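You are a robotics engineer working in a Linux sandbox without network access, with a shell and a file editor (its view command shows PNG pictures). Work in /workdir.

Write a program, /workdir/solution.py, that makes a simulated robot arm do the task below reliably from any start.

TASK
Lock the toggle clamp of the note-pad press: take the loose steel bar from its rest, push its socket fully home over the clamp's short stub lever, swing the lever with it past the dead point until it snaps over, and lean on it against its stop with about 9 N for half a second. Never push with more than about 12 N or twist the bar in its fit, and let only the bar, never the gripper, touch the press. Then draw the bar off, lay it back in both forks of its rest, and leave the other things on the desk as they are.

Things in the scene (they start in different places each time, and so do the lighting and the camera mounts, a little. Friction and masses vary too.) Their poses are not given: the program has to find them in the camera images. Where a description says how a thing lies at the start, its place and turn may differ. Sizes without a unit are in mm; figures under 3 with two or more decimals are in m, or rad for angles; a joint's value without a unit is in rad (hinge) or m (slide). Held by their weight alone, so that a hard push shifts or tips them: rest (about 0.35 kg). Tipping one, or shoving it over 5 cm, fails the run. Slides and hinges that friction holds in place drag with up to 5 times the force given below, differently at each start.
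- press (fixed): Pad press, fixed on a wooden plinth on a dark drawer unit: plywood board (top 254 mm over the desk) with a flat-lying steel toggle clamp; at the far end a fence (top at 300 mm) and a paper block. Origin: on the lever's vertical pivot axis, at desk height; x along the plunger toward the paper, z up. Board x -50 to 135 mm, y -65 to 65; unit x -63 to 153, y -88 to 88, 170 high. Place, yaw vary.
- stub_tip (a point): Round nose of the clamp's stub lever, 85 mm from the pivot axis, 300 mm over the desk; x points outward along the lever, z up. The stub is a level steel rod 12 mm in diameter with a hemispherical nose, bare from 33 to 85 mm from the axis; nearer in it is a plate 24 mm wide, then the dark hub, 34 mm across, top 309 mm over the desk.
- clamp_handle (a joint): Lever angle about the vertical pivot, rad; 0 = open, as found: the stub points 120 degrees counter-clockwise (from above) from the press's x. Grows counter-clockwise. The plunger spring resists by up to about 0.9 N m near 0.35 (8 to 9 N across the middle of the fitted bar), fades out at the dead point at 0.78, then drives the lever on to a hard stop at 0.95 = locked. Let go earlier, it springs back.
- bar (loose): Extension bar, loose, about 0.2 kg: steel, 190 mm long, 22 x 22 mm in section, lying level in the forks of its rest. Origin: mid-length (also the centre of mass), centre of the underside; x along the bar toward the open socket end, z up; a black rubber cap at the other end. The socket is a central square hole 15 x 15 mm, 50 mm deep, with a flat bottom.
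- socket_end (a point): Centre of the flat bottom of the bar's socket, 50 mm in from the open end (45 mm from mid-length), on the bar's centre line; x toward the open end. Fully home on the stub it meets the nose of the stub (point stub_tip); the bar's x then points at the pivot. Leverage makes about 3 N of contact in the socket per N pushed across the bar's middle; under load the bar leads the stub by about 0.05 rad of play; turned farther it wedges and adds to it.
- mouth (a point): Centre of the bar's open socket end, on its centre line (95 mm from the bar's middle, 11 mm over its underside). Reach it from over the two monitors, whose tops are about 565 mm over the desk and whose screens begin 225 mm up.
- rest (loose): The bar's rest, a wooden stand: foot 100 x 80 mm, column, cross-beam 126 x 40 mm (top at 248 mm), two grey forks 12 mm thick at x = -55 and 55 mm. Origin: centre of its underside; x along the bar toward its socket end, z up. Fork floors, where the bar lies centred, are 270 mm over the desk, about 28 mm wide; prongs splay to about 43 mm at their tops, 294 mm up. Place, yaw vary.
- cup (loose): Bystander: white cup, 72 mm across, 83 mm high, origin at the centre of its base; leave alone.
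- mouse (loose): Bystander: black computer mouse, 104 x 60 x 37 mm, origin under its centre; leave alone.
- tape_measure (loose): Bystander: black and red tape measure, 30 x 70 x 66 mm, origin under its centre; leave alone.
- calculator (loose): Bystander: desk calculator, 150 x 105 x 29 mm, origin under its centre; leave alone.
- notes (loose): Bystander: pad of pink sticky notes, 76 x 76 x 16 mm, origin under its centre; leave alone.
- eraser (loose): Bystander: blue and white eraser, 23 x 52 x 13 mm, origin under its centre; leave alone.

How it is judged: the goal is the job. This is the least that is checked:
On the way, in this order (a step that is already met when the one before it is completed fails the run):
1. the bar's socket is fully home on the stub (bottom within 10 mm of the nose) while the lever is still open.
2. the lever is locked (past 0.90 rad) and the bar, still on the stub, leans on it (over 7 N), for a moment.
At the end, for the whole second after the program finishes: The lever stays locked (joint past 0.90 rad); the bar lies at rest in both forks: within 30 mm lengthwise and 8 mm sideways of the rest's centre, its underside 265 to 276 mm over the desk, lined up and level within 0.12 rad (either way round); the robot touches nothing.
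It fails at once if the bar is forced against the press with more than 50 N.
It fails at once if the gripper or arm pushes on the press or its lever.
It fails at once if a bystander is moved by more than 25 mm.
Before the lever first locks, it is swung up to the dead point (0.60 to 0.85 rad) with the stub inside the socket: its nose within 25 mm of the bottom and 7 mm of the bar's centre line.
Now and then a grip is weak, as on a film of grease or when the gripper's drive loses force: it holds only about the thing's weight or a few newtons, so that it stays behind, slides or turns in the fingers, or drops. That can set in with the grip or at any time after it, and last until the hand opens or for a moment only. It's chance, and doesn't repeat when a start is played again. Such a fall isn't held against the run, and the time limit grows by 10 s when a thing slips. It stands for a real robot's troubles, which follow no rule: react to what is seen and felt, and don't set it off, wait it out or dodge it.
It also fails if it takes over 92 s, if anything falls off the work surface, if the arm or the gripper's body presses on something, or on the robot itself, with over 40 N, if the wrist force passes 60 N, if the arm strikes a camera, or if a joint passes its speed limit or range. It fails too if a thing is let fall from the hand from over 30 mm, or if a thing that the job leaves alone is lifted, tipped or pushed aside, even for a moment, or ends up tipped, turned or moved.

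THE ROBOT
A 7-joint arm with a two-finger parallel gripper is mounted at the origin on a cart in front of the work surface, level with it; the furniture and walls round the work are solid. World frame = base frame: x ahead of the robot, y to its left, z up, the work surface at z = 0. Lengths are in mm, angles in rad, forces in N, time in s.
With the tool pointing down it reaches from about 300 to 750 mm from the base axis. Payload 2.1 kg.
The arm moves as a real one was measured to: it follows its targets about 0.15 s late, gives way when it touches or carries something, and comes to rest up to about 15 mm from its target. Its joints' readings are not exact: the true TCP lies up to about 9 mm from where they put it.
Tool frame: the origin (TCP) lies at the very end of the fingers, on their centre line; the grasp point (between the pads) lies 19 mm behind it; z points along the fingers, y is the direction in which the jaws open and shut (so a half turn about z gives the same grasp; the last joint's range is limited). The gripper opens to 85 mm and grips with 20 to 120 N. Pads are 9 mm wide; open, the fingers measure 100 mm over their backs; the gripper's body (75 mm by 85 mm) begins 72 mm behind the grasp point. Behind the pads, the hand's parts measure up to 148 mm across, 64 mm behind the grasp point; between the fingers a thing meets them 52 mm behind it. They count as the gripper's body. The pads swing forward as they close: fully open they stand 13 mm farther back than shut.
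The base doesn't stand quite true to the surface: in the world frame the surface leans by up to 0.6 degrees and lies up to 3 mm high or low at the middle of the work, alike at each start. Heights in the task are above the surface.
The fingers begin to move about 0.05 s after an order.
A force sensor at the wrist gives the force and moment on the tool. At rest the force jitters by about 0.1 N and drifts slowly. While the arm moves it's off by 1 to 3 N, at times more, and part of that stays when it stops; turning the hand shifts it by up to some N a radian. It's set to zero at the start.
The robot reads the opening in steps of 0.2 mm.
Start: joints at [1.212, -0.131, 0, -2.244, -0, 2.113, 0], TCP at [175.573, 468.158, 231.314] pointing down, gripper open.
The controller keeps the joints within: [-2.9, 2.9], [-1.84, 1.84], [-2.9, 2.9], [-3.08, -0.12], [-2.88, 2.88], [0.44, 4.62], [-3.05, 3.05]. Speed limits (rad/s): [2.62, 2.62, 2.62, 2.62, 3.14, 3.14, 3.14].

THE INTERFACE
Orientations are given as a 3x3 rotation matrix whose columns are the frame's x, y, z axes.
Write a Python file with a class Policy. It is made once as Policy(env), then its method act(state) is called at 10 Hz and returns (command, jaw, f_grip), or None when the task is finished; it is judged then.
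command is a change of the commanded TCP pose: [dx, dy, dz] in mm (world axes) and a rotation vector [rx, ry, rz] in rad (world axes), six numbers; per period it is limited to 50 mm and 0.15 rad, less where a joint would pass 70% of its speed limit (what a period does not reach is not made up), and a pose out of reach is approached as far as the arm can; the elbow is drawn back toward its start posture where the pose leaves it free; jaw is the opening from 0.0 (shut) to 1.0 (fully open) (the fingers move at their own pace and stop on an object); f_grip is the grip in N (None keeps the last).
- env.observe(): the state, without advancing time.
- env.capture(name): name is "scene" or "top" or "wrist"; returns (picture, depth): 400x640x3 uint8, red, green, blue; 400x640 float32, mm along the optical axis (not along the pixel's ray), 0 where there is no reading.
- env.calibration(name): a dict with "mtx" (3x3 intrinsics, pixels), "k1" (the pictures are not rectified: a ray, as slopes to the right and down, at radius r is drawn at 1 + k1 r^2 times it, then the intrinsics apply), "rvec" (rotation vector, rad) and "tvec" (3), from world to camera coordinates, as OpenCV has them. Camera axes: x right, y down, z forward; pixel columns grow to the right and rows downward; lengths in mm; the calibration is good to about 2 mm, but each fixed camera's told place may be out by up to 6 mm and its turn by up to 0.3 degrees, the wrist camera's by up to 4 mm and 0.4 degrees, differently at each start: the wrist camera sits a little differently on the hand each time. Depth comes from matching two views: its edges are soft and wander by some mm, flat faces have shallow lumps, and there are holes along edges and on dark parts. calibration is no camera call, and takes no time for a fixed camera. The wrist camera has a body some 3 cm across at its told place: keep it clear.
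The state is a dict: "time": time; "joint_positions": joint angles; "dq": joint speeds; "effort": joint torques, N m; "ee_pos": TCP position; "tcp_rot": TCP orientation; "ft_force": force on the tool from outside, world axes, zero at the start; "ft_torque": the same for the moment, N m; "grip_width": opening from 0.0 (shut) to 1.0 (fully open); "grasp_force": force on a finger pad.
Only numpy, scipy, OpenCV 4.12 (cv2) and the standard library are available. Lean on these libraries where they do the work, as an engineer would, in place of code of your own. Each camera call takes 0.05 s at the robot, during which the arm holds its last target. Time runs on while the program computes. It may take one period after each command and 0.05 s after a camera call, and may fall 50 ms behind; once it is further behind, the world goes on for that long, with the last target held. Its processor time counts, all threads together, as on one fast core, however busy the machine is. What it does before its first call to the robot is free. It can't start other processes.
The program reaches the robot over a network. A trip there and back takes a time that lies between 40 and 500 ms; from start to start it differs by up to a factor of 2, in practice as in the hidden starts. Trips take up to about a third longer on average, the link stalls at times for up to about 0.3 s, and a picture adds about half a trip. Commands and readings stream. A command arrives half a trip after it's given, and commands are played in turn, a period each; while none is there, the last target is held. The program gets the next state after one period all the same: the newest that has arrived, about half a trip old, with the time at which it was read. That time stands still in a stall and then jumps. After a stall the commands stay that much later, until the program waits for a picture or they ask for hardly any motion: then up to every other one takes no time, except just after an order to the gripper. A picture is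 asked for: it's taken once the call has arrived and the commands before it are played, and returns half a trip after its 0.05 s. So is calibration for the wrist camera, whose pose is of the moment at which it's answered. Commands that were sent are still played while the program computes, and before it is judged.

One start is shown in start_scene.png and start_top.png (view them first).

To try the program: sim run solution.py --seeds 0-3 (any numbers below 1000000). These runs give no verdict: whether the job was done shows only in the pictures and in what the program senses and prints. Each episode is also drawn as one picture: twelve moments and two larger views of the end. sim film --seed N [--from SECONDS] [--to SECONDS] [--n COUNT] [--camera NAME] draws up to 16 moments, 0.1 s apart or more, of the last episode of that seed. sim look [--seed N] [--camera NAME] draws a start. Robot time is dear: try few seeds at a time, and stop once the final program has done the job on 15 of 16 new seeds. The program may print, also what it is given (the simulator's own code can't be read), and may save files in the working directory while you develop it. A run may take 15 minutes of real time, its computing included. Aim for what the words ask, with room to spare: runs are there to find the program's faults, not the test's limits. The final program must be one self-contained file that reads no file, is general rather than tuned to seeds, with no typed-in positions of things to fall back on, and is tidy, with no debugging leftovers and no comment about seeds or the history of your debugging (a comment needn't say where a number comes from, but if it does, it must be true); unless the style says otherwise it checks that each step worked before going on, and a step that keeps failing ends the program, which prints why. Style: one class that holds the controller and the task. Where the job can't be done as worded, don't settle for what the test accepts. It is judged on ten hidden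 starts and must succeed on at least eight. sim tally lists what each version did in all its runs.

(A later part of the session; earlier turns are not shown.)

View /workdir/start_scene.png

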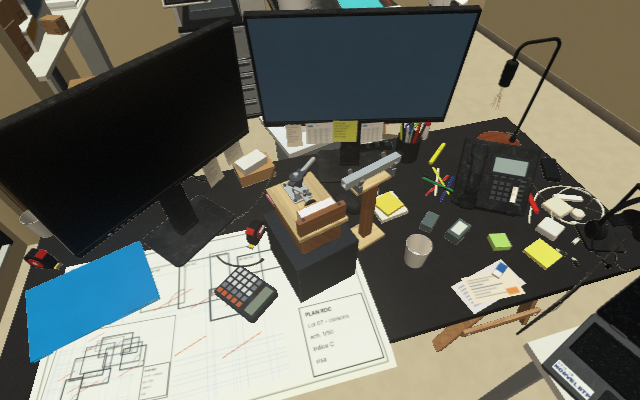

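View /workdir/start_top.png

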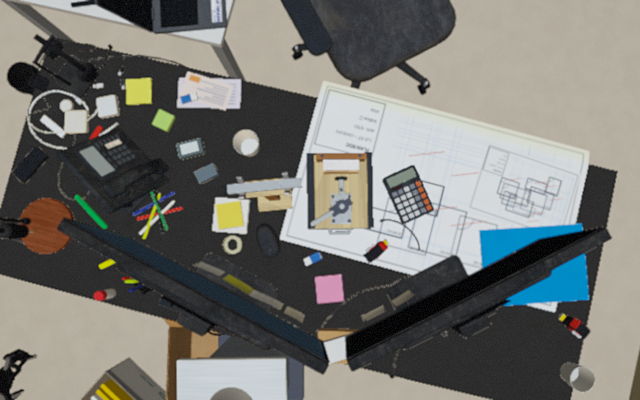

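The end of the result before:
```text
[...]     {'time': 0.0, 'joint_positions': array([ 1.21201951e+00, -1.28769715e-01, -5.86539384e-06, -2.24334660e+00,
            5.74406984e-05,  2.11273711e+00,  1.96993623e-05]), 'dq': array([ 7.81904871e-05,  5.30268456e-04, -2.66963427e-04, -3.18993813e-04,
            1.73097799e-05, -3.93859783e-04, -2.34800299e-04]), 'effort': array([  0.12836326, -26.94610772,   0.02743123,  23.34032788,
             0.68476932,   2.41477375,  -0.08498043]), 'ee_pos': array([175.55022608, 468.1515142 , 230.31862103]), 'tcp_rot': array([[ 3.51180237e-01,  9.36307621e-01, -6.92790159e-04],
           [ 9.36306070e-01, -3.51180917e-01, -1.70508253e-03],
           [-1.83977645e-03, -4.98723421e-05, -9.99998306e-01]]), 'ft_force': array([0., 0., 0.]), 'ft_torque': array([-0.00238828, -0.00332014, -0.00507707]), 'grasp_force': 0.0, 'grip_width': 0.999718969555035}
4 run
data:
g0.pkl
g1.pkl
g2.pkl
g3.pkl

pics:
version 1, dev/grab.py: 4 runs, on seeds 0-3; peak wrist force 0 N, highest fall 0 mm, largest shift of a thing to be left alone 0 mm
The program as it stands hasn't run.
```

```bash
cd /workdir; cat > dev/u.py <<'E'
import numpy as np, cv2, pickle
def cloud(depth, cal):
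    K=cal['mtx']; v,u=np.mgrid[:depth.shape[0],:depth.shape[1]]
    xd=(u-K[0,2])/K[0,0]; yd=(v-K[1,2])/K[1,1]
    x,y=xd,yd
    for _ in range(6):
        f=1+cal['k1']*(x*x+y*y); x,y=xd/f,yd/f
    R=cv2.Rodrigues(np.array(cal['rvec'],float))[0]
    P=np.stack([x*depth,y*depth,depth],-1)
    return (P-cal['tvec'])@R
def campos(cal):
    R=cv2.Rodrigues(np.array(cal['rvec'],float))[0]
    return -R.T@cal['tvec'],R.T
def proj(P,cal):
    return cv2.projectPoints(np.array(P,float).reshape(-1,3),cal['rvec'],cal['tvec'],cal['mtx'],np.array([cal['k1'],0,0,0]))[0].reshape(-1,2)
def hmap(z,lo,hi):
    return cv2.applyColorMap(np.clip((z-lo)/(hi-lo)*255,0,255).astype(np.uint8),cv2.COLORMAP_TURBO)
E
cat > dev/v1.py <<'E'
from u import *
rows=[]
for k in range(4):
    d=pickle.load(open(f'../data/g{k}.pkl','rb'))
    for n in ('scene','top','wrist'): print(n,campos(d[n][2])[0])
    st=d['state'];p,R=campos(d['wrist'][2]);print(st['tcp_rot'].T@(p-st['ee_pos']),'\n',st['tcp_rot'].T@R)
    im,dep,cal=d['top'];P=cloud(dep,cal)
    h=hmap(P[...,2],200,330);h[dep==0]=0
    s=np.s_[120:280,190:430]
    rows.append(np.hstack([cv2.resize(a[s],None,fx=3,fy=3,interpolation=cv2.INTER_CUBIC if i==0 else 0) for i,a in enumerate((im[...,::-1],h))]))
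cv2.imwrite('../pics/a.png',np.vstack(rows))
d=pickle.load(open(f'../data/g0.pkl','rb'))
# plan view
pl=np.full((800,800),-50.)
for n in ('scene','top'):
    im,dep,cal=d[n];P=cloud(dep,cal)[dep>0]
    P=P[np.argsort(P[:,2])]
    r=((1200-P[:,0])/2).astype(int);c=((800-P[:,1])/2).astype(int)
    ok=(r>=0)&(r<800)&(c>=0)&(c<800)
    t=np.full((800,800),-50.);t[r[ok],c[ok]]=P[ok,2];pl=np.maximum(pl,t)
h=hmap(cv2.dilate(pl,np.ones((2,2))),-50,650)
for x in range(-400,1200,200):
    cv2.line(h,(0,(1200-x)//2),(800,(1200-x)//2),(200,200,200));cv2.putText(h,f'x{x}',(0,(1200-x)//2),0,.4,(255,255,255))
for y in range(-800,800,200):
    cv2.line(h,((800-y)//2,0),((800-y)//2,800),(200,200,200));cv2.putText(h,f'y{y}',((800-y)//2,790),0,.4,(255,255,255))
w=np.vstack([d['wrist'][0][...,::-1],d['scene'][0][...,::-1]])
cv2.imwrite('../pics/b.png',np.hstack([h,w]))
E
cd dev; python3 v1.py
```

View /workdir/pics/a.png

View /workdir/pics/b.png

```text
scene [1092.77937383 -581.68494644  847.13838692]
top [ 489.79707267 -278.74696912 1521.21070986]
wrist [145.66022426 400.5931347  402.78969035]
[ -74.07625207   -4.24931335 -172.335717  ] 
 [[ 2.18798045e-04  9.65037237e-01  2.62112729e-01]
 [-9.99999077e-01  5.62535037e-04 -1.23637420e-03]
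 [-1.34059473e-03 -2.62112217e-01  9.65036470e-01]]
scene [1102.30678831 -570.01888016  851.4863217 ]
top [ 505.07729804 -279.16131226 1516.21727092]
wrist [145.66329035 400.58923315 402.78187076]
[ -74.07196883   -4.265383   -172.327053  ] 
 [[ 9.43123443e-05  9.65025599e-01  2.62155648e-01]
 [-9.99999199e-01  4.21933732e-04 -1.19343065e-03]
 [-1.26230344e-03 -2.62155325e-01  9.65024866e-01]]
scene [1113.65010423 -562.98648825  841.38288078]
top [ 503.69626554 -271.15503111 1492.44142708]
wrist [145.66033684 400.58754134 402.78393352]
[ -74.0700006    -4.27514781 -172.34194444] 
 [[ 1.52562806e-04  9.65021792e-01  2.62169636e-01]
 [-9.99999137e-01  4.89253769e-04 -1.21897363e-03]
 [-1.30460360e-03 -2.62169224e-01  9.65021034e-01]]
scene [1097.49526187 -581.36492364  838.57479644]
top [ 503.89333484 -260.47494919 1496.95140873]
wrist [145.66359579 400.58596903 402.77798236]
[ -74.06538787   -4.26118437 -172.31004542] 
 [[ 1.01284379e-04  9.65015078e-01  2.62194372e-01]
 [-9.99999124e-01  4.43685416e-04 -1.24670420e-03]
 [-1.31942017e-03 -2.62194016e-01  9.65014278e-01]]
```

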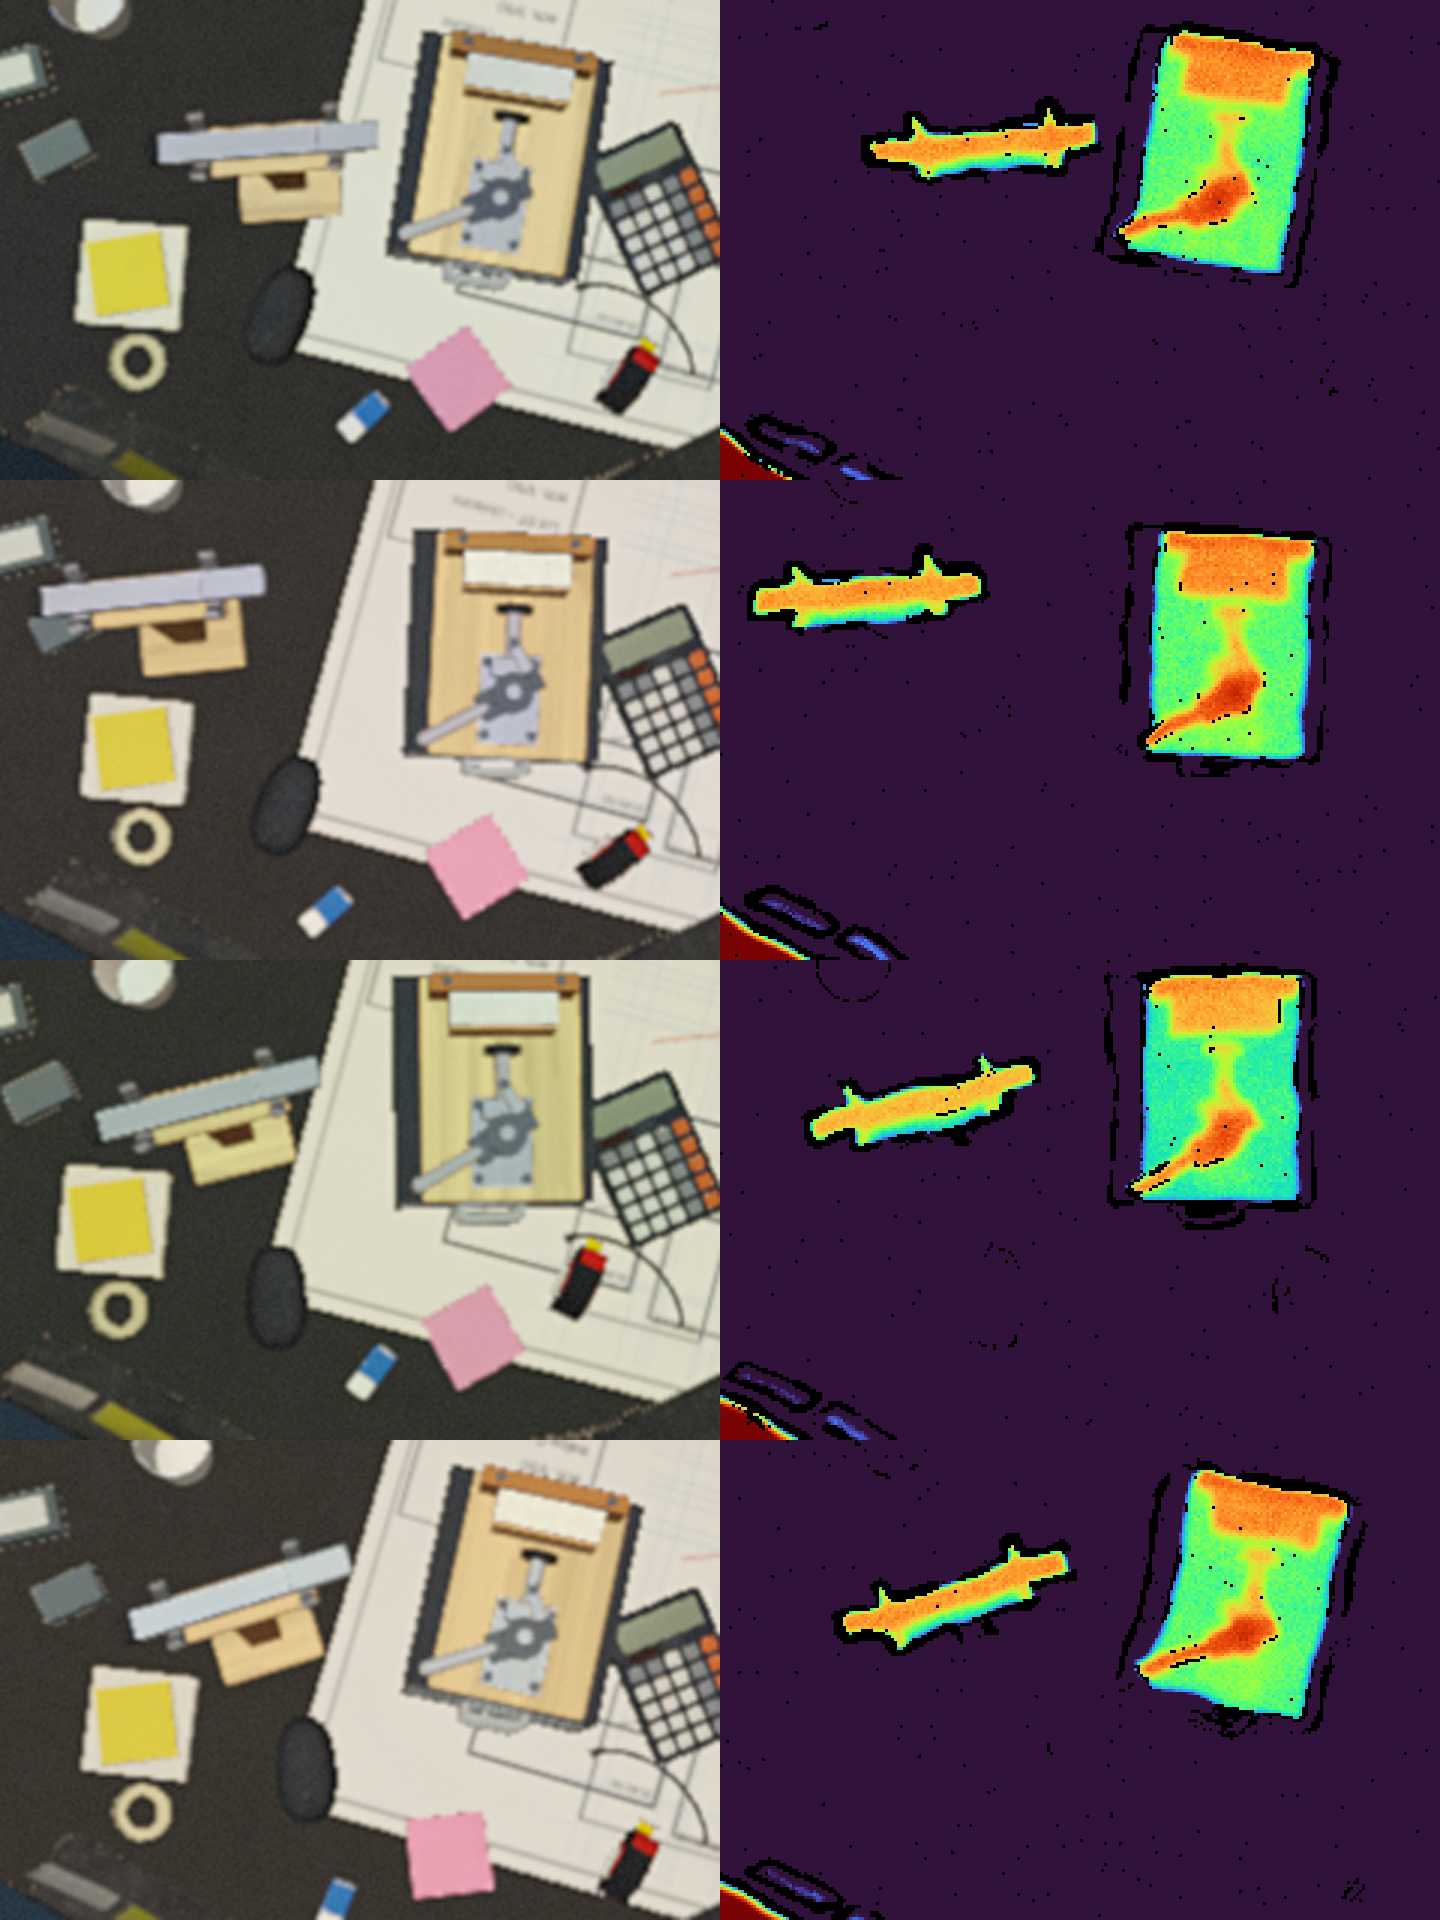

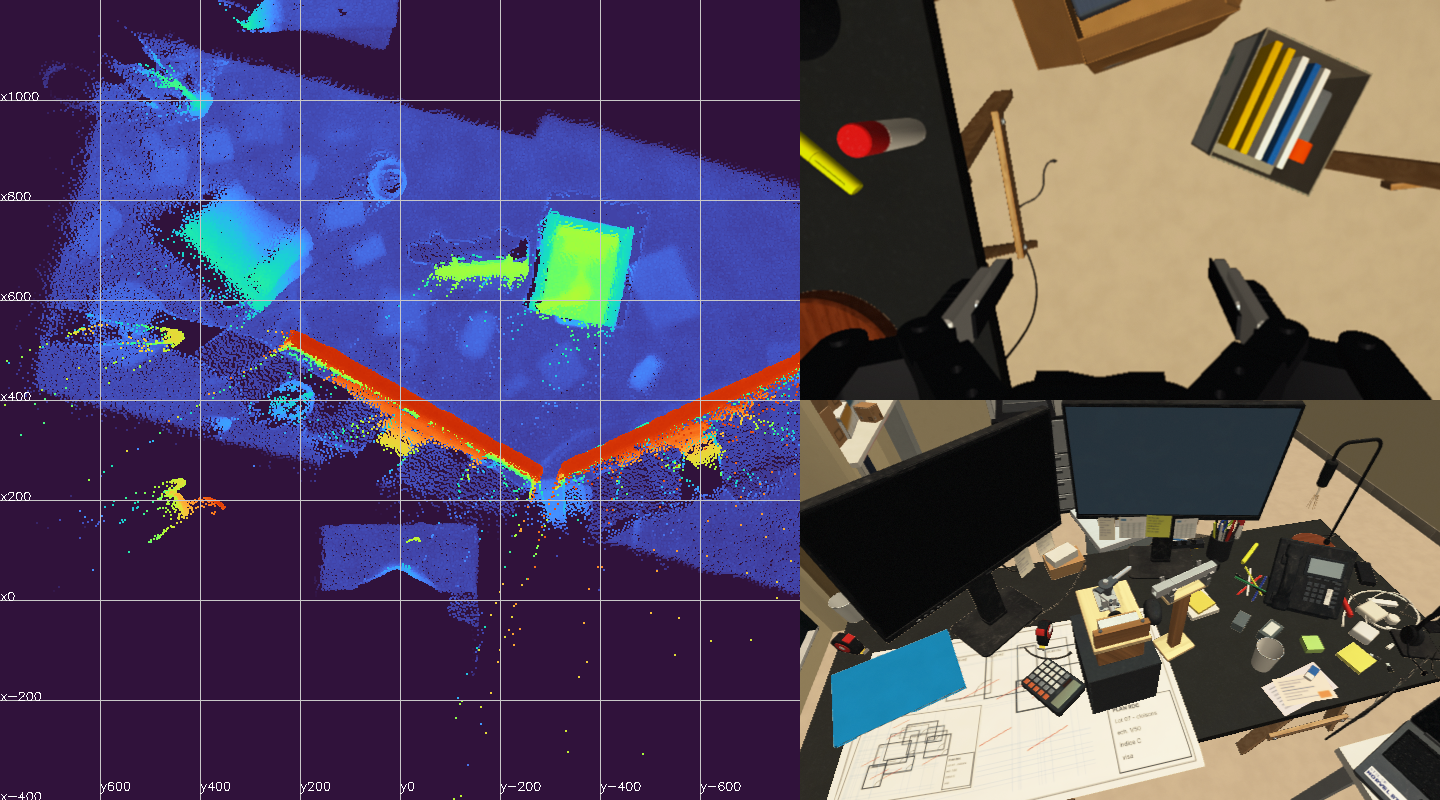

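```bash
cd /workdir/dev; cat > kin.py <<'E'
import numpy as np
from scipy.spatial.transform import Rotation as Rot
A=[0,0,0,82.5,-82.5,0,88];D=[333,0,316,0,384,0,0];AL=np.array([0,-1,1,1,-1,1,1])*np.pi/2
def frames(q):
    T=np.eye(4);o=[]
    for a,d,al,t in zip(A,D,AL,q):
        ca,sa,c,s=np.cos(al),np.sin(al),np.cos(t),np.sin(t)
        T=T@np.array([[c,-s,0,a],[s*ca,c*ca,-sa,-d*sa],[s*sa,c*sa,ca,d*ca],[0,0,0,1]]);o.append(T)
    return o
q0=np.array([1.212, -0.131, 0, -2.244, -0, 2.113, 0])
if __name__=='__main__':
    F=frames(q0);print(F[-1],np.linalg.inv(F[-1])@[175.573, 468.158, 231.314,1])
    from u import *
    for k in range(4):
        d=pickle.load(open(f'../data/g{k}.pkl','rb'))
        im,dep,cal=d['top'];P=cloud(dep,cal)[dep>0]
        m=P[(P[:,2]>535)&(P[:,2]<600)&(P[:,0]>200)]
        for y in range(-500,300,100):
            s=m[abs(m[:,1]-y)<8]
            if len(s):print(y,s[:,0].min().round(),s[:,0].max().round(),np.percentile(s[:,2],90).round(),end=' | ')
        print()
        m=P[(abs(P[:,2])<20)&(P[:,0]>350)&(P[:,0]<900)&(P[:,1]>-700)&(P[:,1]<300)]
        for i in range(5):
            c=np.linalg.lstsq(np.c_[m[:,:2]-[600,-250],np.ones(len(m))],m[:,2],rcond=None)[0]
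            r=m[:,2]-np.c_[m[:,:2]-[600,-250],np.ones(len(m))]@c; m=m[abs(r)<2*r.std()]
        print(c,r.std())
E
python3 kin.py
```

```text
[[ 3.51147464e-01  9.36320169e-01  1.14514614e-16  1.75577853e+02]
 [ 9.36320169e-01 -3.51147464e-01 -1.98775723e-16  4.68171073e+02]
 [-1.58140502e-16  1.21415374e-16 -1.00000000e+00  5.29582833e+02]
 [ 0.00000000e+00  0.00000000e+00  0.00000000e+00  1.00000000e+00]] [-1.39443755e-02  4.63206985e-05  2.98268833e+02  1.00000000e+00]
-500 324.0 359.0 561.0 | -400 279.0 310.0 561.0 | -200 285.0 315.0 566.0 | -100 331.0 376.0 568.0 | 0 389.0 430.0 569.0 | 100 445.0 486.0 570.0 | 200 503.0 536.0 569.0 | 
[0.00621732 0.00302848 2.40188643] 3.498140947544234
-500 318.0 354.0 562.0 | -400 272.0 306.0 563.0 | -200 282.0 316.0 566.0 | -100 335.0 376.0 567.0 | 0 390.0 430.0 567.0 | 100 450.0 483.0 569.0 | 200 500.0 533.0 567.0 | 
[ 2.11594222e-03 -2.33456304e-03  2.37223110e+00] 3.4211234161989004
-500 316.0 356.0 556.0 | -400 276.0 308.0 558.0 | -200 271.0 306.0 561.0 | -100 328.0 364.0 562.0 | 0 381.0 418.0 562.0 | 100 436.0 474.0 565.0 | 200 491.0 527.0 565.0 | 
[ 2.04311220e-03  3.69719304e-03 -4.52141948e+00] 3.4820403480832187
-500 321.0 360.0 563.0 | -400 276.0 311.0 561.0 | -200 282.0 317.0 568.0 | -100 333.0 375.0 566.0 | 0 386.0 430.0 568.0 | 100 446.0 487.0 567.0 | 200 505.0 539.0 569.0 | 
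[3.96838565e-03 3.61623845e-04 1.67634042e+00] 3.430538022010732
```

```bash
cd /workdir/dev; cat >> kin.py <<'E'
L=298.27
def fk(q):
    F=frames(q);T=F[-1];return T[:3,3]+T[:3,2]*L,T[:3,:3],F
def ik(p,R,q,null=0.1,n=300):
    q=q.copy()
    for i in range(n):
        pp,RR,F=fk(q)
        J=np.array([np.r_[np.cross(T[:3,2],pp-T[:3,3])/1000,T[:3,2]] for T in F]).T
        e=np.r_[(p-pp)/1000,Rot.from_matrix(R@RR.T).as_rotvec()]
        e*=min(1,.05/np.linalg.norm(e))
        Ji=np.linalg.pinv(J);q+=Ji@e+null*(np.eye(7)-Ji@J)@(q0-q)*(i<n-10)
    return q
def down(yaw,tilt=0,roll=0):
    return Rot.from_euler('z',yaw).as_matrix()@np.diag([1,-1,-1.])@Rot.from_euler('yx',[tilt,roll]).as_matrix()
mon=np.vstack([np.linspace(a,b,200) for a,b in (([255,-280,568],[520,220,568]),([260,-325,565],[490,-800,565]),([275,-280,568],[540,220,568]),([280,-325,565],[510,-800,565]))])
mon=np.vstack([mon-[0,0,h] for h in range(0,300,15)])
def seg(a,b):
    t=np.clip((mon-a)@(b-a)/((b-a)@(b-a)),0,1);return np.linalg.norm(mon-a-t[:,None]*(b-a),axis=1).min()
def clear(q):
    p,R,F=fk(q);w=F[4][:3,3];e=w-F[4][:3,2]*384
    return np.round([seg(e,w),seg(F[3][:3,3],e),seg(w-F[5][:3,2]*90,w+F[5][:3,2]*90),seg(F[6][:3,3],p)])
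E
cat > k2.py <<'E'
from kin import *
np.set_printoptions(precision=2,suppress=True,linewidth=150)
piv=np.array([605,-360.])
poses=[('bar',[660,-160,272],-1.5),('bar2',[690,-70,272],-1.3)]
for r,a in((200,115),(130,115),(130,145),(130,175),(200,175)):
    a=np.radians(a);poses.append((f'{r},{a:.2f}',[*(piv+r*np.array([np.cos(a),np.sin(a)])),290],a-np.pi))
for null in (0,.1):
  for n,p,y in poses:
    q=np.array([np.arctan2(p[1],p[0]),.3,0,-1.5,0,1.8,0])
    q=ik(np.array(p,float),down(y),q,null);print(n,np.array(p),q,clear(q))
E
python3 k2.py
```

```text
bar [ 660 -160  272] [-0.13  0.4  -0.14 -1.44  0.06  1.84  1.23] [ 55. 167. 179. 284.]
bar2 [690 -70 272] [ 0.    0.46 -0.14 -1.35  0.06  1.81  1.17] [ 48. 162. 155. 268.]
200,2.01 [ 520.48 -178.74  290.  ] [-0.29 -0.02 -0.04 -1.97 -0.    1.94  0.8 ] [ 49. 294.  71. 169.]
130,2.01 [ 550.06 -242.18  290.  ] [-0.36  0.13 -0.05 -1.77  0.01  1.9   0.71] [ 64. 243. 133. 225.]
130,2.53 [ 498.51 -285.44  290.  ] [-0.51  0.05 -0.01 -1.88  0.    1.93  0.09] [ 58. 269.  93. 200.]
130,3.05 [ 475.49 -348.67  290.  ] [-0.67  0.1   0.04 -1.82 -0.    1.91 -0.54] [ 61. 255.  50. 166.]
200,3.05 [ 405.76 -342.57  290.  ] [-0.73 -0.08  0.02 -2.04  0.    1.95 -0.62] [ 41. 312.  23. 106.]
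bar [ 660 -160  272] [ 0.26  0.47 -0.64 -1.43  0.29  1.81  1.1 ] [ 49. 174. 188. 284.]
bar2 [690 -70 272] [ 0.32  0.51 -0.57 -1.35  0.27  1.78  1.05] [ 42. 174. 161. 268.]
200,2.01 [ 520.48 -178.74  290.  ] [ 0.44 -0.03 -0.76 -1.97 -0.03  1.94  0.82] [ 49. 293.  70. 169.]
130,2.01 [ 550.06 -242.18  290.  ] [ 0.33  0.18 -0.8  -1.77  0.14  1.9   0.63] [ 63. 244. 137. 225.]
130,2.53 [ 498.51 -285.44  290.  ] [ 0.3   0.07 -0.85 -1.88  0.06  1.93  0.05] [ 58. 268.  94. 200.]
130,3.05 [ 475.49 -348.67  290.  ] [ 0.15  0.14 -0.82 -1.82  0.11  1.91 -0.62] [ 61. 250.  53. 166.]
200,3.05 [ 405.76 -342.57  290.  ] [ 0.37 -0.16 -1.02 -2.03 -0.15  1.94 -0.5 ] [ 40. 319.  23. 106.]
```

```bash
cd /workdir/dev; cat >> kin.py <<'E'
from scipy.spatial import ConvexHull
_t=np.linspace(0,2*np.pi,24,endpoint=False);_c,_s=np.cos(_t),np.sin(_t);_o=np.ones(24)
H5=ConvexHull(np.vstack([np.c_[56*_c,56*_s,z*_o] for z in(-384,-220)]+[np.c_[46*_c,y*_o,46*_s] for y in(35,120)])).equations
H6=ConvexHull(np.vstack([np.c_[48*_c,48*_s,z*_o] for z in(-40,55)]+[np.c_[88+46*_c,y*_o,46*_s] for y in(-50,80)])).equations
def hd(H,T):
    P=(mon-T[:3,3])@T[:3,:3];return (P@H[:,:3].T+H[:,3]).max(1).min()
def clear2(q):
    p,R,F=fk(q);cam=p+R@[-74,-4,-172]
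    return np.round([hd(H5,F[4]),hd(H6,F[5]),np.linalg.norm(mon-cam,axis=1).min()-30])
E
cat > k3.py <<'E'
from kin import *
np.set_printoptions(precision=2,suppress=True,linewidth=150)
piv=np.array([605,-360.])
poses=[('bar',[660,-160,281],-1.5),('bar2',[690,-70,281],-1.5),('bar3',[650,-110,281],-1.25)]
for r,a in((200,115),(130,115),(130,145),(130,175),(195,175)):
    a=np.radians(a);poses.append((f'{r},{a:.2f}',[*(piv+r*np.array([np.cos(a),np.sin(a)])),300],a-np.pi))
for n,p,y in poses:
  print(n)
  for t in (-10,0,10,15,20,25,30):
    R=down(y,-np.radians(t));s=''
    for null in (0,.1):
        q=np.array([np.arctan2(p[1],p[0]),.3,0,-1.5,0,1.8,0])
        q=ik(np.array(p,float)+R[:,2]*8,R,q,null);s+=f'{clear2(q)} '
    print('  ',t,R[:,2],s,q)
E
python3 k3.py
```

```text
bar
   -10 [ 0.01 -0.17 -0.98] [-17.  93. 204.] [-22. 102. 204.]  [ 0.41  0.44 -0.73 -1.52  0.13  1.92  1.2 ]
   0 [ 0.  0. -1.] [  0. 121. 218.] [ -6. 134. 218.]  [ 0.26  0.47 -0.64 -1.43  0.29  1.81  1.1 ]
   10 [-0.01  0.17 -0.98] [ -0. 157. 234.] [ -5. 175. 234.]  [ 0.1   0.52 -0.56 -1.32  0.43  1.68  1.03]
   15 [-0.02  0.26 -0.97] [ -4. 181. 242.] [ -8. 183. 242.]  [ 0.02  0.56 -0.51 -1.26  0.49  1.61  1.  ]
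   20 [-0.02  0.34 -0.94] [ -9. 176. 250.] [-13. 187. 250.]  [-0.06  0.59 -0.46 -1.19  0.55  1.54  0.99]
   25 [-0.03  0.42 -0.91] [-17. 170. 259.] [-20. 176. 259.]  [-0.15  0.64 -0.4  -1.12  0.6   1.47  0.98]
   30 [-0.04  0.5  -0.87] [-27. 164. 267.] [-30. 168. 267.]  [-0.23  0.69 -0.34 -1.05  0.65  1.41  0.98]
bar2
   -10 [ 0.01 -0.17 -0.98] [-26.  79. 188.] [-32.  81. 188.]  [ 0.47  0.51 -0.66 -1.41  0.14  1.85  1.34]
   0 [ 0.  0. -1.] [ -7. 101. 203.] [-13. 106. 203.]  [ 0.33  0.52 -0.59 -1.34  0.29  1.78  1.25]
   10 [-0.01  0.17 -0.98] [ -6. 130. 218.] [-11. 138. 218.]  [ 0.19  0.55 -0.51 -1.27  0.43  1.69  1.17]
   15 [-0.02  0.26 -0.97] [ -9. 148. 226.] [-14. 158. 226.]  [ 0.12  0.57 -0.47 -1.23  0.49  1.64  1.14]
   20 [-0.02  0.34 -0.94] [-13. 168. 235.] [-17. 180. 235.]  [ 0.05  0.59 -0.43 -1.19  0.55  1.59  1.12]
   25 [-0.03  0.42 -0.91] [-18. 188. 243.] [-22. 196. 243.]  [-0.02  0.62 -0.38 -1.15  0.61  1.54  1.1 ]
   30 [-0.04  0.5  -0.87] [-25. 206. 251.] [-28. 209. 251.]  [-0.09  0.66 -0.33 -1.11  0.67  1.49  1.09]
bar3
   -10 [ 0.05 -0.16 -0.98] [-28.  59. 151.] [-30.  61. 151.]  [ 0.52  0.33 -0.72 -1.67  0.07  2.    1.06]
   0 [ 0.  0. -1.] [ -2.  89. 171.] [ -6.  96. 171.]  [ 0.36  0.39 -0.64 -1.54  0.24  1.85  0.94]
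   10 [-0.05  0.16 -0.98] [  3. 128. 193.] [ -2. 140. 193.]  [ 0.19  0.48 -0.56 -1.38  0.38  1.68  0.86]
   15 [-0.08  0.25 -0.97] [ -1. 152. 204.] [ -5. 166. 204.]  [ 0.1   0.52 -0.5  -1.3   0.45  1.59  0.84]
   20 [-0.11  0.32 -0.94] [ -7. 176. 215.] [-11. 189. 215.]  [ 0.01  0.58 -0.45 -1.21  0.5   1.5   0.83]
   25 [-0.13  0.4  -0.91] [-16. 195. 226.] [-20. 199. 226.]  [-0.08  0.64 -0.38 -1.11  0.54  1.41  0.83]
   30 [-0.16  0.47 -0.87] [-30. 193. 237.] [-32. 195. 237.]  [-0.18  0.71 -0.3  -1.    0.58  1.32  0.84]
200,2.01
   -10 [ 0.07 -0.16 -0.98] [-39.  -9.  61.] [-40.  -8.  61.]  [ 0.4  -0.15 -0.64 -2.1  -0.26  2.08  1.01]
   0 [ 0.  0. -1.] [-3. 28. 83.] [-3. 28. 83.]  [ 0.44 -0.04 -0.76 -1.96 -0.03  1.94  0.82]
   10 [-0.07  0.16 -0.98] [ 18.  76. 107.] [ 18.  75. 107.]  [ 0.36  0.12 -0.79 -1.81  0.2   1.75  0.66]
   15 [-0.11  0.23 -0.97] [ 22.  96. 119.] [ 22.  87. 119.]  [ 0.28  0.2  -0.76 -1.72  0.29  1.65  0.59]
   20 [-0.14  0.31 -0.94] [ 23. 111. 131.] [ 22.  99. 131.]  [ 0.18  0.27 -0.71 -1.63  0.37  1.54  0.55]
   25 [-0.18  0.38 -0.91] [ 21. 123. 144.] [ 19. 113. 144.]  [ 0.08  0.34 -0.66 -1.54  0.43  1.43  0.52]
   30 [-0.21  0.45 -0.87] [ 15. 115. 156.] [ 13. 129. 156.]  [-0.02  0.41 -0.6  -1.45  0.48  1.33  0.5 ]
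130,2.01
   -10 [ 0.07 -0.16 -0.98] [-19.  40. 117.] [-19.  41. 117.]  [ 0.43  0.04 -0.8  -1.94 -0.11  2.09  0.81]
   0 [ 0.  0. -1.] [ 13.  84. 139.] [ 13.  89. 139.]  [ 0.33  0.18 -0.8  -1.77  0.14  1.89  0.63]
   10 [-0.07  0.16 -0.98] [ 23. 119. 162.] [ 21. 111. 162.]  [ 0.13  0.33 -0.71 -1.57  0.3   1.66  0.52]
   15 [-0.11  0.23 -0.97] [ 22. 115. 175.] [ 19. 128. 175.]  [ 0.03  0.4  -0.65 -1.46  0.37  1.54  0.49]
   20 [-0.14  0.31 -0.94] [ 16. 116. 187.] [ 12. 134. 187.]  [-0.08  0.47 -0.58 -1.34  0.42  1.42  0.48]
   25 [-0.18  0.38 -0.91] [  7. 117. 200.] [  3. 129. 200.]  [-0.19  0.55 -0.51 -1.21  0.46  1.31  0.48]
   30 [-0.21  0.45 -0.87] [ -8. 117. 212.] [-11. 126. 212.]  [-0.3   0.63 -0.43 -1.07  0.49  1.19  0.5 ]
130,2.53
   -10 [ 0.14 -0.1  -0.98] [-21.  15.  70.] [-25.  13.  70.]  [ 0.36 -0.14 -0.84 -2.09 -0.15  2.16  0.2 ]
   0 [ 0.  0. -1.] [ 9. 63. 97.] [ 9. 59. 97.]  [ 0.31  0.07 -0.85 -1.87  0.06  1.92  0.05]
   10 [-0.14  0.1  -0.98] [ 23.  88. 127.] [ 22. 102. 127.]  [ 0.12  0.27 -0.74 -1.63  0.18  1.66 -0.04]
   15 [-0.21  0.15 -0.97] [ 24.  97. 142.] [ 21. 114. 142.]  [ 0.02  0.36 -0.67 -1.5   0.21  1.52 -0.05]
   20 [-0.28  0.2  -0.94] [ 19. 106. 157.] [ 15. 118. 157.]  [-0.08  0.46 -0.6  -1.35  0.23  1.39 -0.06]
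   25 [-0.35  0.24 -0.91] [  8. 115. 173.] [  3. 129. 173.]  [-0.18  0.56 -0.53 -1.19  0.24  1.25 -0.06]
   30 [-0.41  0.29 -0.87] [-11. 125. 188.] [-16. 140. 188.]  [-0.29  0.67 -0.44 -0.99  0.25  1.09 -0.04]
130,3.05
   -10 [ 0.17 -0.02 -0.98] [-8. 21. 51.] [-9. 22. 51.]  [ 0.31 -0.04 -0.97 -2.    0.07  2.13 -0.61]
   0 [ 0.  0. -1.] [12. 41. 74.] [12. 54. 74.]  [ 0.15  0.14 -0.82 -1.81  0.11  1.9  -0.62]
   10 [-0.17  0.02 -0.98] [ 20.  68. 100.] [ 19.  78. 100.]  [ 0.02  0.3  -0.7  -1.6   0.09  1.68 -0.61]
   15 [-0.26  0.02 -0.97] [ 19.  83. 113.] [ 16.  94. 113.]  [-0.04  0.38 -0.65 -1.48  0.08  1.57 -0.61]
   20 [-0.34  0.03 -0.94] [ 13.  99. 126.] [  8. 111. 126.]  [-0.1   0.46 -0.6  -1.36  0.06  1.46 -0.6 ]
   25 [-0.42  0.04 -0.91] [  3. 118. 140.] [ -4. 132. 140.]  [-0.16  0.55 -0.55 -1.22  0.04  1.34 -0.6 ]
   30 [-0.5   0.04 -0.87] [-13. 139. 153.] [-21. 153. 153.]  [-0.22  0.66 -0.49 -1.06  0.01  1.21 -0.6 ]
195,3.05
   -10 [ 0.17 -0.02 -0.98] [-23. -33.  -5.] [-32. -30.  -5.]  [ 0.35 -0.36 -1.   -2.18 -0.24  2.12 -0.44]
   0 [ 0.  0. -1.] [-2. 13. 19.] [-4.  4. 19.]  [ 0.36 -0.14 -1.01 -2.02 -0.13  1.94 -0.51]
   10 [-0.17  0.02 -0.98] [12. 33. 44.] [12. 37. 44.]  [ 0.2   0.09 -0.88 -1.84 -0.03  1.75 -0.59]
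   15 [-0.26  0.02 -0.97] [14. 47. 57.] [14. 53. 57.]  [ 0.13  0.18 -0.82 -1.75 -0.02  1.66 -0.6 ]
   20 [-0.34  0.03 -0.94] [14. 61. 70.] [13. 70. 70.]  [ 0.07  0.26 -0.76 -1.66 -0.02  1.56 -0.61]
   25 [-0.42  0.04 -0.91] [12. 79. 84.] [ 8. 90. 84.]  [ 0.01  0.34 -0.7  -1.56 -0.03  1.46 -0.62]
   30 [-0.5   0.04 -0.87] [ 7. 97. 97.] [  1. 110.  97.]  [-0.04  0.43 -0.66 -1.45 -0.04  1.36 -0.62]
```

```bash
cd /workdir/dev; cat > ex1.py <<'E'
import numpy as np, cv2, pickle, os
from scipy.spatial.transform import Rotation as Rot
def down(yaw,tilt=0):
    return Rot.from_euler('z',yaw).as_matrix()@np.diag([1,-1,-1.])@Rot.from_euler('y',-tilt).as_matrix()
def cloud(depth, cal):
    K=cal['mtx']; v,u=np.mgrid[:depth.shape[0],:depth.shape[1]]
    xd=(u-K[0,2])/K[0,0]; yd=(v-K[1,2])/K[1,1]
    x,y=xd,yd
    for _ in range(3):
        f=1+cal['k1']*(x*x+y*y); x,y=xd/f,yd/f
    R=cv2.Rodrigues(np.array(cal['rvec'],float))[0]
    return (np.stack([x*depth,y*depth,depth],-1)-cal['tvec'])@R
class Policy:
    def __init__(s, env):
        s.env=env; s.st=env.observe(); s.p=s.st['ee_pos'].copy(); s.R=s.st['tcp_rot'].copy(); s.jaw=1; s.log=[]; s.shots={}
        s.g=s.task()
    def act(s,st):
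        s.st=st; s.log.append((st,s.p.copy(),s.R.copy()))
        r=next(s.g,None)
        if r is None: pickle.dump((s.log,s.shots),open('/workdir/data/e%d.pkl'%len(os.listdir('/workdir/data')),'wb'))
        return r
    def cmd(s,p,R):
        d=np.r_[p-s.p,Rot.from_matrix(R@s.R.T).as_rotvec()]; s.p=np.array(p,float); s.R=R
        return d,s.jaw,60
    def move(s,p,R,v=250,w=1.0):
        p0,R0=s.p.copy(),s.R.copy(); rv=Rot.from_matrix(R@R0.T).as_rotvec()
        n=int(max(np.linalg.norm(p-p0)/v,np.linalg.norm(rv)/w)*15)+3
        for i in range(1,n+1):
            t=i/n;t=t*t*(3-2*t)
            yield s.cmd(p0+(p-p0)*t,Rot.from_rotvec(rv*t).as_matrix()@R0)
    def wait(s,n):
        for i in range(n): yield s.cmd(s.p,s.R)
    def shot(s,tag,*names):
        for n in names: s.shots[tag,n]=s.env.capture(n)+(s.env.calibration(n),s.st)
        print(tag,round(s.st['time'],1),(s.st['ee_pos']-s.p).round(1),Rot.from_matrix(s.st['tcp_rot']@s.R.T).as_rotvec().round(3),s.st['joint_positions'].round(2),s.st['ft_force'].round(1))
    def task(s):
        s.shot('start','top')
        im,dep,cal,_=s.shots['start','top'];P=cloud(dep,cal)
        m=((dep>0)&(P[...,2]>235)&(P[...,2]<325)).astype(np.uint8)
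        n,lab=cv2.connectedComponents(m)
        for i in range(1,n):
            Q=P[lab==i]
            if len(Q)<200: continue
            c,(a,b),ang=cv2.minAreaRect(Q[:,:2].astype(np.float32));ang=np.radians(ang)
            if a<b:a,b,ang=b,a,ang+np.pi/2
            print(len(Q),c,a,b,ang)
            if 160<a<210 and 110<b<160:
                x=np.array([np.cos(ang),np.sin(ang)]);t=(Q[:,:2]-c)@x
                if Q[t>60,2].mean()<Q[t<-60,2].mean():x=-x
                piv=np.r_[c-42.5*x,300];pyaw=np.arctan2(x[1],x[0])
            if 160<a<210 and b<70:
                T=Q[Q[:,2]>np.percentile(Q[:,2],50)];bar=np.r_[T[:,:2].mean(0),281];x=np.linalg.svd(T[:,:2]-bar[:2],full_matrices=False)[2][0]
                if x[1]>0:x=-x
                byaw=np.arctan2(x[1],x[0])
        print(piv,pyaw,bar,byaw)
        yield from s.move(np.array([200,350,620.]),down(.6))
        yield from s.move(np.array([370,50,630.]),down(-.4))
        yield from s.wait(3);s.shot('over','wrist')
        yield from s.move(np.array([450,-230,610.]),down(-1))
        yield from s.wait(3);s.shot('over2','wrist','scene')
        a=pyaw+np.radians(120);u=np.array([np.cos(a),np.sin(a),0]);R=down(a-np.pi,.15)
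        yield from s.move(piv+u*60+[0,0,150],R)
        yield from s.wait(8);s.shot('stub150','wrist')
        yield from s.move(piv+u*20+[0,0,50],R)
        yield from s.wait(8);s.shot('stub50','wrist','scene','top')
        yield from s.move(piv+u*50+[0,0,50],R)
        yield from s.wait(8);s.shot('stub50b','wrist')
        u=np.array([np.cos(byaw),np.sin(byaw),0]);R=down(byaw,.15)
        yield from s.move(bar+u*40+[0,0,120],R)
        yield from s.wait(8);s.shot('bar120','wrist')
        yield from s.move(bar+[0,0,50],R)
        yield from s.wait(8);s.shot('bar50','wrist','scene','top')
        for ax in range(3):
            for sg in (1,-1):
                for i in range(12):
                    d=np.zeros(3);d[ax]=sg*.7;yield s.cmd(s.p+d,s.R)
                yield from s.wait(5)
E
cd ..; sim run dev/ex1.py --seeds 0; ls data pics
```

```text
seed 0: stopped at 15.90 s: the arm or the gripper's body pressed on something with over 40 N (arm forearm on monitor_right_c0) (15.9 s, 0.05 s of it while the program computed)
  peaks (forces smoothed over 0.04 s; joint_speed as a share of its limit): {'wrist_N': 7.42, 'joint_speed': 0.46}
  printed:
    start 0.0 [0. 0. 0.] [0. 0. 0.] [ 1.21 -0.13  0.   -2.24 -0.    2.11  0.  ] [0. 0. 0.]
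    3762 (673.4357299804688, -362.44012451171875) 190.8761444091797 136.92153930664062 2.9374709434151436
    919 (668.9654541015625, -126.27314758300781) 184.69703674316406 53.0803337097168 1.9353189977130143
    341 (442.6527099609375, 75.9243392944336) 338.3444519042969 13.04484748840332 1.0637367802513986
    213 (460.4307861328125, -775.5639038085938) 171.35801696777344 13.504405975341797 1.9187308996522106
    425 (348.50445556640625, -531.6599731445312) 223.31045532226562 12.02320384979248 1.9813320630524809
    236 (302.85198974609375, -173.9553680419922) 225.6418914794922 12.888139724731445 1.0671630035728128
    213 (273.01171875, -372.0182189941406) 118.79634857177734 20.93992042541504 2.1702092399362716
    [ 631.81805557 -353.82506927  300.        ] -0.20412171017464967 [ 455.09742153 -755.38055272  281.        ] -1.1671102658027723
    over 5.5 [ 1.1 -2.5 -2.3] [-0.002 -0.008  0.027] [ 0.52 -0.29 -0.27 -1.31 -0.09  1.04  0.59] [ 5.4 -8.3  0. ]
    over2 8.0 [ 2.  -2.9 -1.8] [-0.013 -0.007 -0.009] [-0.17  0.19 -0.4  -0.82  0.08  1.01  0.49] [  3.3 -12.1  -0.1]
    stub150 10.8 [-25.1  12.6 -18.9] [-0.006 -0.004  0.022] [-0.51  0.7   0.03 -0.5   0.09  1.1   0.78] [  2.  -12.7  -0.9]
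    stub50 12.7 [-17.9  11.6 -19.6] [-0.001 -0.006 -0.016] [-0.56  0.61  0.04 -0.94  0.08  1.45  0.75] [  1.8 -12.6  -1.2]
    stub50b 14.4 [-18.4  11.2 -19.4] [-0.001 -0.005  0.008] [-0.54  0.49  0.05 -1.13  0.08  1.52  0.75] [  1.9 -12.8  -1.1]
seed 0 drawn, picture: /workdir/pics/film_5_0.png
1 run
data:
g0.pkl
g1.pkl
g2.pkl
g3.pkl

pics:
a.png
b.png
film_5_0.png
```

View /workdir/pics/film_5_0.png

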